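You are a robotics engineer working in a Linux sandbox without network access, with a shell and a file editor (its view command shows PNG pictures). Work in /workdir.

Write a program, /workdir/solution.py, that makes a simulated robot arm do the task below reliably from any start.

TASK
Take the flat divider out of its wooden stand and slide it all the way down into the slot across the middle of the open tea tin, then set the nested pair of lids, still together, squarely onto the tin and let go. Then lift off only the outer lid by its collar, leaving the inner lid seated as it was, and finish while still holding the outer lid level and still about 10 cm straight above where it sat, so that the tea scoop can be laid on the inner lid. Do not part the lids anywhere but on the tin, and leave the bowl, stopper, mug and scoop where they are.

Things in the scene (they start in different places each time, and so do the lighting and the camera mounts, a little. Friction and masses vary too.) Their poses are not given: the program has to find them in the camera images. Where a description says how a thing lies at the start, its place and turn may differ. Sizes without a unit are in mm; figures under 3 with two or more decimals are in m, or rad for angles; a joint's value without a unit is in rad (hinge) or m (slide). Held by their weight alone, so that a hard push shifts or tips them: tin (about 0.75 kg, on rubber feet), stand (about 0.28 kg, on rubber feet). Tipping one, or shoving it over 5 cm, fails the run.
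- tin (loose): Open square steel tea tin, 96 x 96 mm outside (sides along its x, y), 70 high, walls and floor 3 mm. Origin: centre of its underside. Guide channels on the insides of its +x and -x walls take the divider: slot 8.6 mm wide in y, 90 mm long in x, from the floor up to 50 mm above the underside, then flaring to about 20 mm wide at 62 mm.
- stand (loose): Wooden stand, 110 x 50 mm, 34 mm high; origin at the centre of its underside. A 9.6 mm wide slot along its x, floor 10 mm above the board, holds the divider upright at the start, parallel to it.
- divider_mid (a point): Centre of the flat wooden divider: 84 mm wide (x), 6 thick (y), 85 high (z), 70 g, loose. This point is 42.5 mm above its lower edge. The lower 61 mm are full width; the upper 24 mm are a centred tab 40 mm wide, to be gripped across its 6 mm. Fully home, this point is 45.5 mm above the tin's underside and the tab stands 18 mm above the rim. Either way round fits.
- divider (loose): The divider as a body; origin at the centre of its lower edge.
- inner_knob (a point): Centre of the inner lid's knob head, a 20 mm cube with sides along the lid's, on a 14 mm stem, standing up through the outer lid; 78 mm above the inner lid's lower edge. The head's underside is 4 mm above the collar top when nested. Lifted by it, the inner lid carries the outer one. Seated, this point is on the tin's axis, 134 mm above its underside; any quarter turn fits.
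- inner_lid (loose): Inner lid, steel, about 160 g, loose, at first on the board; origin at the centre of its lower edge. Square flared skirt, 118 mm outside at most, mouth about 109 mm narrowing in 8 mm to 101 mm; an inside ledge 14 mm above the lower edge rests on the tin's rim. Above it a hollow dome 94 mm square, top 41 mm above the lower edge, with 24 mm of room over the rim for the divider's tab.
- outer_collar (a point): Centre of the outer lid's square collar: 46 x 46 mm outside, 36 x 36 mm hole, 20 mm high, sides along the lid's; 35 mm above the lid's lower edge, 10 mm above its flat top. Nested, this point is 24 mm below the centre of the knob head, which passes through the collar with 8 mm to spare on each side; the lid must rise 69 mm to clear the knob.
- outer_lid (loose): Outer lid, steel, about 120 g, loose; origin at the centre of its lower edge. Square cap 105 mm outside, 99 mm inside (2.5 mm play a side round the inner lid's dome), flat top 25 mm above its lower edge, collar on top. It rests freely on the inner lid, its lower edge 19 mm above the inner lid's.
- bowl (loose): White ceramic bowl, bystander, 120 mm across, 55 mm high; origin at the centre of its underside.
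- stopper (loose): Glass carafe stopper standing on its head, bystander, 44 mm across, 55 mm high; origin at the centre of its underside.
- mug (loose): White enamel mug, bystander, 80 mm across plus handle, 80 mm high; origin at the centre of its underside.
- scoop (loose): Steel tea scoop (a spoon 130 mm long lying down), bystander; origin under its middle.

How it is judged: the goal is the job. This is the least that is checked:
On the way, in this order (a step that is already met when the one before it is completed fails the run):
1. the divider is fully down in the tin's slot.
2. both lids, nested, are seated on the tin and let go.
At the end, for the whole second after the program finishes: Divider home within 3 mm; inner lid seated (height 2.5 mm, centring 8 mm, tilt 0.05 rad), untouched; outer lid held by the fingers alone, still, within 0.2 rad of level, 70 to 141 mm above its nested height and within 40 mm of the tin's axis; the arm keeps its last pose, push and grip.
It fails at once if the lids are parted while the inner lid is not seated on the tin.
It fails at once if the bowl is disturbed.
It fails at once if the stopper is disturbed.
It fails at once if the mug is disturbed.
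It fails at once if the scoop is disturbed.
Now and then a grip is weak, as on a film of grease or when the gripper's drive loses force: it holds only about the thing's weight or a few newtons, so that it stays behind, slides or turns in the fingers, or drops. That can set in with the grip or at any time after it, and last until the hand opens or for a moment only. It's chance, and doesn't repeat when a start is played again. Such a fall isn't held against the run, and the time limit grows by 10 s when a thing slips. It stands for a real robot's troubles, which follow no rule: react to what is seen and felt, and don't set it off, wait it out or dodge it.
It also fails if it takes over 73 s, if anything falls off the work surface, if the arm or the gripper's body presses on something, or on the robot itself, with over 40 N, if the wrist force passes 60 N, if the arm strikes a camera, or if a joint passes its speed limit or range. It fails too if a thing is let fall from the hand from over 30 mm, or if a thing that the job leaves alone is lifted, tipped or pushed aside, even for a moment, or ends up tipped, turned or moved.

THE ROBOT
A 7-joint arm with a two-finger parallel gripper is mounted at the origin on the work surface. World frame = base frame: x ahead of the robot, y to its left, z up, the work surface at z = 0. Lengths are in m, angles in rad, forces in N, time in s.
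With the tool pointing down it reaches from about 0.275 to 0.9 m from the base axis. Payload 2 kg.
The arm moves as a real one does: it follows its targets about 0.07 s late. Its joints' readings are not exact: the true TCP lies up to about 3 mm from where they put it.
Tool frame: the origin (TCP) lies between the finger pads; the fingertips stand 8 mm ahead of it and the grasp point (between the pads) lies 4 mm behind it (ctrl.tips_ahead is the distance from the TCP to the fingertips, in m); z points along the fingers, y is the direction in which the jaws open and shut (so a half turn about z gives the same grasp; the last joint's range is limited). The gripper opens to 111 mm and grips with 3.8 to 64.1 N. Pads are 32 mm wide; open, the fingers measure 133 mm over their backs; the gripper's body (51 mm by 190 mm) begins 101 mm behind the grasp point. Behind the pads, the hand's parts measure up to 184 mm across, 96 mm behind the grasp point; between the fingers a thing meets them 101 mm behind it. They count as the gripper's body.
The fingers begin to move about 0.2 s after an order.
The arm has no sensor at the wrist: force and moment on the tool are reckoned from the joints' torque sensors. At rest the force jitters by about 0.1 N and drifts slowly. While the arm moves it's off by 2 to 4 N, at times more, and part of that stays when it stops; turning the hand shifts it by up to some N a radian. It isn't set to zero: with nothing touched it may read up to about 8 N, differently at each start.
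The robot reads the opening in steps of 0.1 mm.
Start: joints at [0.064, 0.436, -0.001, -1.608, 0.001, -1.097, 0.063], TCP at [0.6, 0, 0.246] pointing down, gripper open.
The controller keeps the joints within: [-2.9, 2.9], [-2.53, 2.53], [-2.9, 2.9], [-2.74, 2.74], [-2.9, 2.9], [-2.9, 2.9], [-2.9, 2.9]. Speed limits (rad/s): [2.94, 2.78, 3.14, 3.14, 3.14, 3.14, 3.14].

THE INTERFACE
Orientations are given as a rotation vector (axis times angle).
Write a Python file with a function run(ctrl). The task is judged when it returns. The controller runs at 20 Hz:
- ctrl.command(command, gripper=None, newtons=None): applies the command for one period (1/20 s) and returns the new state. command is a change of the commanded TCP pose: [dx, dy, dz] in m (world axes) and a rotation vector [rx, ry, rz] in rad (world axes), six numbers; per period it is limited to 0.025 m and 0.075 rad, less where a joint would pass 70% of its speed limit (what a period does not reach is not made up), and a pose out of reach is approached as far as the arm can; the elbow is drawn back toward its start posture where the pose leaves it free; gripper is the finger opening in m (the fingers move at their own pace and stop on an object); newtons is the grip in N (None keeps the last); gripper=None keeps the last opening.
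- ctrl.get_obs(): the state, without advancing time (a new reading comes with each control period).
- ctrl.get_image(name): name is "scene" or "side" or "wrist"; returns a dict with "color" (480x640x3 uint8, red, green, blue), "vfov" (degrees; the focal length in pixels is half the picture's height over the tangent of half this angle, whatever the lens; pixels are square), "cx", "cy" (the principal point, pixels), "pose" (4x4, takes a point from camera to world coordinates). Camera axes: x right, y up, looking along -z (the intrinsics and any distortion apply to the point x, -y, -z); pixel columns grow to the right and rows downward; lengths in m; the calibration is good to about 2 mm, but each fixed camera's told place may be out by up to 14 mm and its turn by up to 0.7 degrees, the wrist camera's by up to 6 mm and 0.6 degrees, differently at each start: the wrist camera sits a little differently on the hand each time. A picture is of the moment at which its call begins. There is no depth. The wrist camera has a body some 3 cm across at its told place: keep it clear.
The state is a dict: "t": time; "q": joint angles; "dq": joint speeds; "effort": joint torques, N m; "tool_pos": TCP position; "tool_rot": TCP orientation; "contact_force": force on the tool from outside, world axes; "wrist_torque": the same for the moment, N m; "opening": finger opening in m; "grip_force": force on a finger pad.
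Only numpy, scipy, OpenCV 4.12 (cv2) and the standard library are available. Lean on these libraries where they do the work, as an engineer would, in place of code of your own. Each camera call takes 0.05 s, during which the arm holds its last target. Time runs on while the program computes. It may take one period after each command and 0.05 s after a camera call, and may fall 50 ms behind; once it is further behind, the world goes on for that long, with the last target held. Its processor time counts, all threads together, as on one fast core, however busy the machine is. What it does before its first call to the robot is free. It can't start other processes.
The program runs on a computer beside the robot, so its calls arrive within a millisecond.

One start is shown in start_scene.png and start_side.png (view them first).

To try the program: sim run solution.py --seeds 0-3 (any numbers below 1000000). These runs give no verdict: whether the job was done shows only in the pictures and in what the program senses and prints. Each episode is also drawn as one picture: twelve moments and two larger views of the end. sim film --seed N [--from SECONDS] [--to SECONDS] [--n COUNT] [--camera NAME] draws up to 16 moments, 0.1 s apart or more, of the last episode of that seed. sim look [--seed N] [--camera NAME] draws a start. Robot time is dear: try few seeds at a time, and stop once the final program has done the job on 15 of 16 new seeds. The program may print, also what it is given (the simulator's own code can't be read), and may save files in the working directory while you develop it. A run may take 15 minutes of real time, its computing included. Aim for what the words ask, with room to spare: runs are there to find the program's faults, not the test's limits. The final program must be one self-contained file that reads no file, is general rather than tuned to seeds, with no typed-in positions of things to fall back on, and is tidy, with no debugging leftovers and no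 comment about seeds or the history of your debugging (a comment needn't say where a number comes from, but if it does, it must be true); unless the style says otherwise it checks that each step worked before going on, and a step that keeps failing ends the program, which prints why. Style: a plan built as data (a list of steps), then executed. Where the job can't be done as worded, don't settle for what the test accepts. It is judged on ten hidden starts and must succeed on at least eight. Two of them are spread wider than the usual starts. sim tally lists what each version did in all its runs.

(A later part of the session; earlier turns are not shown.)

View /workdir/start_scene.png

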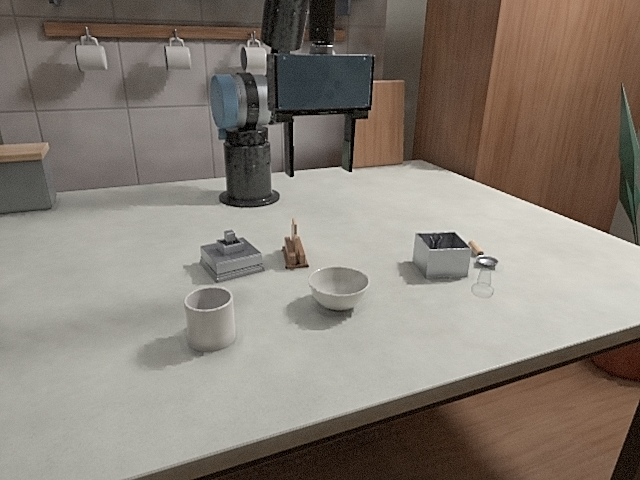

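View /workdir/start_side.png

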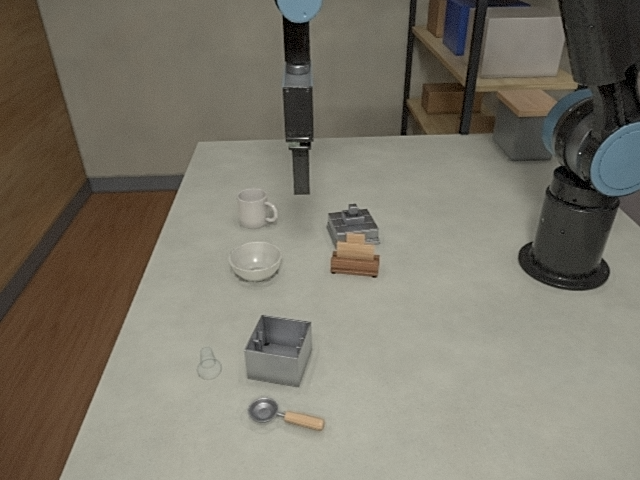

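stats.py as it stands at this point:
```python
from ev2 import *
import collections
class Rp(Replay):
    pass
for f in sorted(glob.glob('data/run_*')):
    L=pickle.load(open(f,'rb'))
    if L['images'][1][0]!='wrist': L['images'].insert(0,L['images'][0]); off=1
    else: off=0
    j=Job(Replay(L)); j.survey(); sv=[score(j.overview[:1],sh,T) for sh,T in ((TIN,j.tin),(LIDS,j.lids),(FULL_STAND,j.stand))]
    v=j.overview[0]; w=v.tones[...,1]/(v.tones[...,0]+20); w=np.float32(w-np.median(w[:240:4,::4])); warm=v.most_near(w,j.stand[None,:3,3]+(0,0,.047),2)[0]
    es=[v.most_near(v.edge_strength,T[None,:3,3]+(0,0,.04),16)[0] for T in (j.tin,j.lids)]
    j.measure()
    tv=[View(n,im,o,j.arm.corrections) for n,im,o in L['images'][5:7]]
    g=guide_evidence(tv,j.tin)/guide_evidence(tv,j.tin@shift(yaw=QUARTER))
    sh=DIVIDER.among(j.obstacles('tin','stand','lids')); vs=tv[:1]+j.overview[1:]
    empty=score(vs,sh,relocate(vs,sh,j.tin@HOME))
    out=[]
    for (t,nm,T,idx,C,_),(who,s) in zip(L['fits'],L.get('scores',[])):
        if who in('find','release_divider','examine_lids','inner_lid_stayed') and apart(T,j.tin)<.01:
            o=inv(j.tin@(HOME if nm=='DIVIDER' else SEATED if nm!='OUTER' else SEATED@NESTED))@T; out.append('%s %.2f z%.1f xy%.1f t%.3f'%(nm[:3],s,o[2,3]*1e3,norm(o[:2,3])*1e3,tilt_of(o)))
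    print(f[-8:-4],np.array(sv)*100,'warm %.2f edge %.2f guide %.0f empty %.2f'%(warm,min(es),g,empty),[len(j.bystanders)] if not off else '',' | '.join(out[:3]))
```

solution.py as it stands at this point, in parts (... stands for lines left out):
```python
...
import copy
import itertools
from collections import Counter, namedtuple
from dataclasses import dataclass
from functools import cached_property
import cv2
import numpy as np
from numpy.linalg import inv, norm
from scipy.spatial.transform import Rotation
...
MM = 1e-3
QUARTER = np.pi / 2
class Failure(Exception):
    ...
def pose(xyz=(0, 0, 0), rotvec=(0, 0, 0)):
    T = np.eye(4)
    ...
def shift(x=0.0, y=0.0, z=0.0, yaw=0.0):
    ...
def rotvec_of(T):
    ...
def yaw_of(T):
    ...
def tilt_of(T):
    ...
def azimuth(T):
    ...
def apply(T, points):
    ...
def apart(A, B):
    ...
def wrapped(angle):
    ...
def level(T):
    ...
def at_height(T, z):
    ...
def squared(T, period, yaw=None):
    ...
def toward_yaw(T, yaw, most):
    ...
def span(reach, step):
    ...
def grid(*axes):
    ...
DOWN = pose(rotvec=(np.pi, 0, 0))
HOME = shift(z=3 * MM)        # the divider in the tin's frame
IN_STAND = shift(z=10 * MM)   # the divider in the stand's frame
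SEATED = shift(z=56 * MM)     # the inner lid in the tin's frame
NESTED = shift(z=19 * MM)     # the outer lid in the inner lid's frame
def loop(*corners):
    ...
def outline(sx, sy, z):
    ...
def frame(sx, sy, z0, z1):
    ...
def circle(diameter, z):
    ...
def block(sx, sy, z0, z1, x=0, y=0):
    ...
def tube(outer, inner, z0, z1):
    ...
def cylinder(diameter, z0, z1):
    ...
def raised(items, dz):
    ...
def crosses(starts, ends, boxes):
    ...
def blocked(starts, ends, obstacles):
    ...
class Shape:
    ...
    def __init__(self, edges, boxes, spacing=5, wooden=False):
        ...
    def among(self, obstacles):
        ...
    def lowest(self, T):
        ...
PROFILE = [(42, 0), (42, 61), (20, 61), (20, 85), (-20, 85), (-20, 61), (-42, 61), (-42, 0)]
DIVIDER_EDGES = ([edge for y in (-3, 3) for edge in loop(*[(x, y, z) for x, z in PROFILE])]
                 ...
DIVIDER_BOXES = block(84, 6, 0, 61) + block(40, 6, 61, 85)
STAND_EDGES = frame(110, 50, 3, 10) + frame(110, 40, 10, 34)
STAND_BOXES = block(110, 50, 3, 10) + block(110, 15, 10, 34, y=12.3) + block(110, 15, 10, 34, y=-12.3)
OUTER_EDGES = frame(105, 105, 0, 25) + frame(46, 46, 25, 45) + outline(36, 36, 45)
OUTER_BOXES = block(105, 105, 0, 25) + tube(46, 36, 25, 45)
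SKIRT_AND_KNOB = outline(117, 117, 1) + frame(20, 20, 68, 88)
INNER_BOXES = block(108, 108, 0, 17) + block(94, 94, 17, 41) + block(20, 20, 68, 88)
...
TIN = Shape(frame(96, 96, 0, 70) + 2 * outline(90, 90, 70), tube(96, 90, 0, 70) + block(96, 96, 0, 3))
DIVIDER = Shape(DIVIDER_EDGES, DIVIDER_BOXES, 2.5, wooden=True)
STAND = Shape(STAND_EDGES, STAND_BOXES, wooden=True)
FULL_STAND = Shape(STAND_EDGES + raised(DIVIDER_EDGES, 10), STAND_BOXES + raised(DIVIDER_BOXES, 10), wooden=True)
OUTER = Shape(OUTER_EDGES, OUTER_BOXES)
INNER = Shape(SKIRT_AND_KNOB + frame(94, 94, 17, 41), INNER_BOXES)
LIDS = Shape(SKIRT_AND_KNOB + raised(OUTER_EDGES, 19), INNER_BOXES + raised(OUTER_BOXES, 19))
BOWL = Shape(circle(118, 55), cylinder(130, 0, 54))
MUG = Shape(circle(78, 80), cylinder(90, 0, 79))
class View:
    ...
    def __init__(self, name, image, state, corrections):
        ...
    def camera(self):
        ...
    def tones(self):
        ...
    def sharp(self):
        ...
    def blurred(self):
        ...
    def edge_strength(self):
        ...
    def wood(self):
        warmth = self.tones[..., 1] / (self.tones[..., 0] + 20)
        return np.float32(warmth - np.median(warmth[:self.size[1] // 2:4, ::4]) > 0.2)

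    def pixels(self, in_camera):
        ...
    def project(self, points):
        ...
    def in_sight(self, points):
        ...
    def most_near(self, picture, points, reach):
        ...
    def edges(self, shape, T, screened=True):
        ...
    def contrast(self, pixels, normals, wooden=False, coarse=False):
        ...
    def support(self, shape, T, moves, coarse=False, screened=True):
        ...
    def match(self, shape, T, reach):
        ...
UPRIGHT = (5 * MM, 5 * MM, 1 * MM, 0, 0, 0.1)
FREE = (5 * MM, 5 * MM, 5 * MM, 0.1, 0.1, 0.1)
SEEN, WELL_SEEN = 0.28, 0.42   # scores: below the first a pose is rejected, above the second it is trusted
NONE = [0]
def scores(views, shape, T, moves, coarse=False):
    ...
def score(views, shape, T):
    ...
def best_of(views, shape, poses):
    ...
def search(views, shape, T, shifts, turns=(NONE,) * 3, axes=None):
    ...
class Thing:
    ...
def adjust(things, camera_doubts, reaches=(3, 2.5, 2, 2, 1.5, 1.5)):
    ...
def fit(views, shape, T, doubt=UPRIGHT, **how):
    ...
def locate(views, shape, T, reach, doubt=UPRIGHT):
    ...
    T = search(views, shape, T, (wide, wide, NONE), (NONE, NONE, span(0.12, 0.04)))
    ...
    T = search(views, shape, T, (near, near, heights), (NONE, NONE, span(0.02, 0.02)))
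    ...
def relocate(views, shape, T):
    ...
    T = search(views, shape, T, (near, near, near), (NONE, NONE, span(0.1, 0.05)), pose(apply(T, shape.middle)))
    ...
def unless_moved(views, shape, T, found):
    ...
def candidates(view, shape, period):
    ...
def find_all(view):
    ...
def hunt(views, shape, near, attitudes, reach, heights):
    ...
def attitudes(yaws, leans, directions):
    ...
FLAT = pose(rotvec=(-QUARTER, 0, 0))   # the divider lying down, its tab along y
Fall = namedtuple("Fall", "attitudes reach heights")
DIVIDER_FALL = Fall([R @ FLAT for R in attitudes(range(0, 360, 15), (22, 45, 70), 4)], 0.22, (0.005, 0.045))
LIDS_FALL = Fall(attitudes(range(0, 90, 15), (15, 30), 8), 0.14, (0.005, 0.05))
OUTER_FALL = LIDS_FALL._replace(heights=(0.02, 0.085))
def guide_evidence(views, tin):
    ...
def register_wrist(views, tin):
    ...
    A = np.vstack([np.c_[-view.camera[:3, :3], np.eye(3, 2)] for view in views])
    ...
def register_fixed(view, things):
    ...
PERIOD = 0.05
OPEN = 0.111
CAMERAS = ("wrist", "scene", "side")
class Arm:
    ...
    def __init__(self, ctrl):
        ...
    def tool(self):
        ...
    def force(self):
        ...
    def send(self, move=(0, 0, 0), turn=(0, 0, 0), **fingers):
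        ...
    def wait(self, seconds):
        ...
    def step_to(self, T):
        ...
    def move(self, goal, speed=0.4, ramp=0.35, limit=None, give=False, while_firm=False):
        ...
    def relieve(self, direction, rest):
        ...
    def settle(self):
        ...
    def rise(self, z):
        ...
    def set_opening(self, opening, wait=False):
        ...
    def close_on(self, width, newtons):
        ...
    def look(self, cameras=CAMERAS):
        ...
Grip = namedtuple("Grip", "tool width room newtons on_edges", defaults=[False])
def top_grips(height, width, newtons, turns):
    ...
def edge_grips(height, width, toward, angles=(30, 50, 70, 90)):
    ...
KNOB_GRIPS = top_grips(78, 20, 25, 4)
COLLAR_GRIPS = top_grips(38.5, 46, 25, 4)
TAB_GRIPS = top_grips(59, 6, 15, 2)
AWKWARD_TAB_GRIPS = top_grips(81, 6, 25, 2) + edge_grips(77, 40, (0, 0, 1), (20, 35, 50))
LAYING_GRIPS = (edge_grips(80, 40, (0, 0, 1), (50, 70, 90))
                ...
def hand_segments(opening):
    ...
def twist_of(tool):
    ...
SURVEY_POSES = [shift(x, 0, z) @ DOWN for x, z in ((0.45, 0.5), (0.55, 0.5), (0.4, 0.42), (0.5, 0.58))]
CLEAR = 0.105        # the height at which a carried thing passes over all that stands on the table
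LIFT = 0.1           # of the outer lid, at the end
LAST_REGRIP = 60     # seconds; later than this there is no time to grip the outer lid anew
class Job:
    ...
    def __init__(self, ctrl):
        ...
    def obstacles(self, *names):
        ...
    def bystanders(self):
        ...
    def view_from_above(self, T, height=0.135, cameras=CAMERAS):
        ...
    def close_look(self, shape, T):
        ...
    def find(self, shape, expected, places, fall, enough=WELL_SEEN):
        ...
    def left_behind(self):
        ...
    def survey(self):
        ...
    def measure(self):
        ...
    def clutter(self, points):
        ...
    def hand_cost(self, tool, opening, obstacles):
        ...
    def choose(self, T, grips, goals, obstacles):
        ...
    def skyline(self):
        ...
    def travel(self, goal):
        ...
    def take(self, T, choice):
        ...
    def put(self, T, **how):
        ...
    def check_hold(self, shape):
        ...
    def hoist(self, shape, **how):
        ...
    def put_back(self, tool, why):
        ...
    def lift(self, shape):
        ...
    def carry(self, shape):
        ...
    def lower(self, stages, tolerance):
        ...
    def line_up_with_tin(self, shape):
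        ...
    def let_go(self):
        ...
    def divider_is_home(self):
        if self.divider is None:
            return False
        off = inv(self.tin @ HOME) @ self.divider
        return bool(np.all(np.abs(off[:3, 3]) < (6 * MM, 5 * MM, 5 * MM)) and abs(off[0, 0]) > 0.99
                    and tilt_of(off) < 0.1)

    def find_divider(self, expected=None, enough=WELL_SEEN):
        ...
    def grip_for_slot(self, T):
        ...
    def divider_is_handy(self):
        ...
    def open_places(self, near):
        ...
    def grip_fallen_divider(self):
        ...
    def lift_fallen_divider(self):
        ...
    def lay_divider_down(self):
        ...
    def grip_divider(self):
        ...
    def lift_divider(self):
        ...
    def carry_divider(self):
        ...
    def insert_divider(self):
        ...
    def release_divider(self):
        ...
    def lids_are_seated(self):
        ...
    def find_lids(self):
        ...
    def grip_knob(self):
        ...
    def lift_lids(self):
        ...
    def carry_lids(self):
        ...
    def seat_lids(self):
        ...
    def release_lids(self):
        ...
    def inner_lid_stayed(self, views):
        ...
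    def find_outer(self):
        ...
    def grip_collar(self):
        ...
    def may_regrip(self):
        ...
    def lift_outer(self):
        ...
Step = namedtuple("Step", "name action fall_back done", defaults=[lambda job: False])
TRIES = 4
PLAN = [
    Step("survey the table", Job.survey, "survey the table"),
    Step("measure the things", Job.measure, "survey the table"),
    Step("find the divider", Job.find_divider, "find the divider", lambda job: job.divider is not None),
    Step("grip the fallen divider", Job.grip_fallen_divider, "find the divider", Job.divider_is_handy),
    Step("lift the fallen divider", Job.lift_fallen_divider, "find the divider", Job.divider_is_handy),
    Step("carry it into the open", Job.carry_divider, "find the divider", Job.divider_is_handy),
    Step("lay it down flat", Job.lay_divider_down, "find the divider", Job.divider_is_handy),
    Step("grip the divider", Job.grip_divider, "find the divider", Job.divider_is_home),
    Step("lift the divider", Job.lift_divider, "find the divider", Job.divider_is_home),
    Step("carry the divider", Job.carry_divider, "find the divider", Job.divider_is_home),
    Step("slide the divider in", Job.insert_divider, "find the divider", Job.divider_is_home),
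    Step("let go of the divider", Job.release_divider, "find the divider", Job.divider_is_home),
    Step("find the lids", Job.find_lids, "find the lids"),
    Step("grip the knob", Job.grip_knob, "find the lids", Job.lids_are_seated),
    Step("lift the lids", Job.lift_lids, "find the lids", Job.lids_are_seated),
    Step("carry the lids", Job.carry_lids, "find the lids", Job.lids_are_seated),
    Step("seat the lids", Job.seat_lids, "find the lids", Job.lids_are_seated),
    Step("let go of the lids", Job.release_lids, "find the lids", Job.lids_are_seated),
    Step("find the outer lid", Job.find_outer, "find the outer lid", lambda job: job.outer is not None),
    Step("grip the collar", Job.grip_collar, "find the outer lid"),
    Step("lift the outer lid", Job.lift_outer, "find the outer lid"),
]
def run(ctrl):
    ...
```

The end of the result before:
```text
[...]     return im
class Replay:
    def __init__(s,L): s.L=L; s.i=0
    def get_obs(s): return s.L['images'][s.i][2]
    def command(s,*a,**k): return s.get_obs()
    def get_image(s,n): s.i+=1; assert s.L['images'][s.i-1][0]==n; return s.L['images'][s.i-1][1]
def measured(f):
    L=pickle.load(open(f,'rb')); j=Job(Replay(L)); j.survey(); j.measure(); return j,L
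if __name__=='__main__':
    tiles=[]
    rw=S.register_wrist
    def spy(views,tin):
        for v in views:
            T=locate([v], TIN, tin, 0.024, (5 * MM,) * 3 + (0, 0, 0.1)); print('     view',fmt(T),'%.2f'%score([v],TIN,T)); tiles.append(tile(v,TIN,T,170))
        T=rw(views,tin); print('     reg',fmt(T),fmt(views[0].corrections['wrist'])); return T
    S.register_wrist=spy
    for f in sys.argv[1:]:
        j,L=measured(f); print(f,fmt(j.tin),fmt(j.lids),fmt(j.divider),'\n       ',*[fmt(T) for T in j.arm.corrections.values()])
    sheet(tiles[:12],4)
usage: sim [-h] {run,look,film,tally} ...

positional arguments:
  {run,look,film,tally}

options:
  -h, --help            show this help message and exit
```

```bash
cd /workdir && sed -i 's/^class Rp(Replay):/Arm.settle=lambda s:None\nclass Rp(Replay):/' stats.py && sed -i 's/    j.measure()/    try: j.measure()\n    except Exception as e: print(f,"measure",repr(e)); continue/' stats.py && python3 stats.py 2>&1 | cut -c1-200
```

```text
07f8 [53.9 57.1 56.2] warm 0.38 edge 0.18 guide 7 empty 0.13  DIV 0.48 z-2.0 xy3.6 t0.050 | LID 0.56 z0.2 xy0.3 t0.018 | OUT 0.56 z0.1 xy2.0 t0.006
0b35 [48.6 49.1 61.3] warm 0.57 edge 0.16 guide 10 empty 0.16  DIV 0.38 z0.4 xy2.4 t0.009 | LID 0.50 z0.7 xy2.7 t0.000 | INN 0.48 z0.7 xy2.8 t0.000
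1e04 [63.3 51.  47.7] warm 0.31 edge 0.08 guide 5 empty 0.17 [2] DIV 0.61 z0.8 xy0.8 t0.001 | LID 0.53 z0.8 xy0.5 t0.010 | INN 0.53 z0.8 xy0.3 t0.000
2287 [66.9 63.5 63.6] warm 0.41 edge 0.08 guide 11 empty 0.16  
232b [61.5 58.  48.2] warm 0.36 edge 0.12 guide 4 empty 0.15 [2] DIV 0.56 z-0.1 xy0.6 t0.009 | LID 0.53 z1.6 xy0.6 t0.005 | INN 0.58 z1.6 xy2.0 t0.000
24da [68.7 45.  54.9] warm 0.45 edge 0.10 guide 17 empty 0.17 [2] DIV 0.57 z-0.2 xy1.4 t0.011 | LID 0.55 z1.0 xy0.5 t0.013 | INN 0.55 z1.0 xy0.8 t0.000
25b6 [68.4 48.3 48.6] warm 0.43 edge 0.21 guide 20 empty 0.14 [2] DIV 0.62 z0.3 xy4.1 t0.014 | LID 0.53 z1.2 xy1.1 t0.008 | INN 0.54 z1.2 xy1.0 t0.000
2b42 [61.6 61.9 49.4] warm 0.31 edge 0.10 guide 5 empty 0.17  DIV 0.52 z1.1 xy3.9 t0.018 | LID 0.56 z0.2 xy1.2 t0.013
4e2b [74.2 56.3 56.8] warm 0.53 edge 0.08 guide 15 empty 0.23  DIV 0.57 z0.5 xy1.2 t0.014 | LID 0.57 z1.3 xy1.5 t0.014 | INN 0.58 z1.3 xy0.4 t0.000
4fbf [67.9 51.9 54.2] warm 0.47 edge 0.15 guide 8 empty 0.15  DIV 0.60 z1.7 xy1.2 t0.014 | LID 0.56 z1.0 xy2.6 t0.008 | INN 0.62 z2.0 xy1.0 t0.007
5cab [60.3 45.2 46.7] warm 0.42 edge 0.24 guide 22 empty 0.17 [2] DIV 0.59 z0.0 xy0.8 t0.007 | LID 0.53 z0.9 xy0.6 t0.010 | OUT 0.55 z0.6 xy0.7 t0.002
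7081 [66.3 54.3 51. ] warm 0.40 edge 0.07 guide 22 empty 0.22  DIV 0.57 z2.5 xy1.3 t0.012 | LID 0.54 z0.6 xy0.3 t0.020 | INN 0.55 z0.6 xy0.1 t0.000
726b [61.1 48.6 49.7] warm 0.29 edge 0.12 guide 27 empty 0.19 [2] DIV 0.58 z0.0 xy0.4 t0.011 | LID 0.51 z1.1 xy0.5 t0.005 | INN 0.54 z1.1 xy2.1 t0.000
909f [68.3 59.4 50.6] warm 0.38 edge 0.10 guide 13 empty 0.16  DIV 0.56 z-0.4 xy1.8 t0.023 | LID 0.50 z0.6 xy2.1 t0.008 | INN 0.53 z0.6 xy0.6 t0.000
958c [61.4 54.8 47.5] warm 0.39 edge 0.07 guide 4 empty 0.15 [2] DIV 0.60 z1.0 xy4.4 t0.004 | LID 0.53 z1.3 xy4.6 t0.007 | INN 0.52 z1.3 xy3.2 t0.000
d7f3 [60.5 64.  53.9] warm 0.39 edge 0.22 guide 13 empty 0.13 [2] DIV 0.52 z-0.4 xy1.1 t0.011
ed78 [64.4 53.7 59.5] warm 0.43 edge 0.17 guide 7 empty 0.17 [2] DIV 0.54 z-0.5 xy4.5 t0.020 | LID 0.55 z0.7 xy1.0 t0.008 | INN 0.57 z0.7 xy0.9 t0.000
f84f [65.3 49.1 55.8] warm 0.44 edge 0.08 guide 9 empty 0.20 [2] DIV 0.57 z0.7 xy0.3 t0.010 | LID 0.57 z0.6 xy0.9 t0.013 | INN 0.59 z0.6 xy1.1 t0.000
fb0d [56.5 51.1 57.7] warm 0.40 edge 0.15 guide 20 empty 0.15 [2] DIV 0.53 z0.8 xy1.1 t0.010 | LID 0.54 z1.2 xy0.9 t0.011 | INN 0.57 z1.2 xy0.7 t0.000
```

```bash
cd /workdir && sed -i 's/::4\]) > 0.2)/::4]) > 0.15)/; s/< (6 \* MM, 5 \* MM, 5 \* MM))/< (7 * MM, 5 * MM, 5 * MM))/' solution.py && grep -n "> 0.15)\|(7 \* MM, 5" solution.py && md5sum solution.py && time sim run solution.py --seeds 100-103
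```

```text
250:        return np.float32(warmth - np.median(warmth[:self.size[1] // 2:4, ::4]) > 0.15)
977:        return bool(np.all(np.abs(off[:3, 3]) < (7 * MM, 5 * MM, 5 * MM)) and abs(off[0, 0]) > 0.99
81d795594470410f4d5fa95022ce127d  solution.py
seed 100: ran (43.88 s, 2.17 s of it while the program computed)
  peaks (forces smoothed over 0.04 s; joint_speed as a share of its limit): {'wrist_N': 17.9, 'joint_speed': 0.5}
  printed:
      1.6 s  survey the table: done
     11.1 s  measure the things: done
     14.1 s  grip the divider: done
     15.4 s  lift the divider: done
     16.9 s  carry the divider: done
     21.4 s  slide the divider in: done
     23.2 s  let go of the divider: done
     25.2 s  find the lids: done
     27.9 s  grip the knob: done
     29.3 s  lift the lids: done
     31.8 s  carry the lids: done
     35.0 s  seat the lids: done
     36.8 s  let go of the lids: done
     39.9 s  grip the collar: done
     42.6 s  lift the outer lid: done
    Finished: holding the outer lid above the closed tin.
seed 101: ran (46.57 s, 2.57 s of it while the program computed)
  peaks (forces smoothed over 0.04 s; joint_speed as a share of its limit): {'wrist_N': 17.34, 'joint_speed': 0.4}
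  printed:
      1.6 s  survey the table: done
      9.8 s  measure the things: done
     12.8 s  grip the divider: done
     14.1 s  lift the divider: done
     15.8 s  carry the divider: done
     20.3 s  slide the divider in: done
     22.1 s  let go of the divider: done
     23.4 s  find the lids: done
     26.3 s  grip the knob: done
     27.4 s  lift the lids: failed, the grip is weak
     28.3 s  find the lids: done
     31.3 s  grip the knob: done
     32.8 s  lift the lids: done
     34.3 s  carry the lids: done
     37.6 s  seat the lids: done
     39.4 s  let go of the lids: done
     42.5 s  grip the collar: done
     45.3 s  lift the outer lid: done
    Finished: holding the outer lid above the closed tin.
seed 102: ran (41.51 s, 2.46 s of it while the program computed)
  peaks (forces smoothed over 0.04 s; joint_speed as a share of its limit): {'wrist_N': 12.31, 'joint_speed': 0.4}
  printed:
      1.6 s  survey the table: done
     10.1 s  measure the things: done
     13.2 s  grip the divider: done
     14.5 s  lift the divider: done
     16.4 s  carry the divider: done
     20.9 s  slide the divider in: done
     22.7 s  let go of the divider: done
     24.1 s  find the lids: done
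     26.8 s  grip the knob: done
     28.2 s  lift the lids: done
     30.0 s  carry the lids: done
     33.0 s  seat the lids: done
     34.8 s  let go of the lids: done
     37.4 s  grip the collar: done
     40.2 s  lift the outer lid: done
    Finished: holding the outer lid above the closed tin.
seed 103: ran (45.53 s, 2.48 s of it while the program computed)
  peaks (forces smoothed over 0.04 s; joint_speed as a share of its limit): {'wrist_N': 9.94, 'joint_speed': 0.4}
  printed:
      1.6 s  survey the table: done
     11.2 s  measure the things: done
     14.2 s  grip the divider: done
     15.6 s  lift the divider: done
     17.6 s  carry the divider: done
     22.4 s  slide the divider in: done
     24.2 s  let go of the divider: done
     26.4 s  find the lids: done
     29.4 s  grip the knob: done
     30.9 s  lift the lids: done
     33.7 s  carry the lids: done
     37.0 s  seat the lids: done
     38.8 s  let go of the lids: done
     41.5 s  grip the collar: done
     44.2 s  lift the outer lid: done
    Finished: holding the outer lid above the closed tin.
seed 100 drawn, picture: /workdir/pics/film_58_100.png
seed 101 drawn, picture: /workdir/pics/film_58_101.png
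seed 102 drawn, picture: /workdir/pics/film_58_102.png
seed 103 drawn, picture: /workdir/pics/film_58_103.png
4 run

real	1m6.823s
user	0m0.030s
sys	0m0.016s
```

View /workdir/pics/film_58_100.png

View /workdir/pics/film_58_101.png

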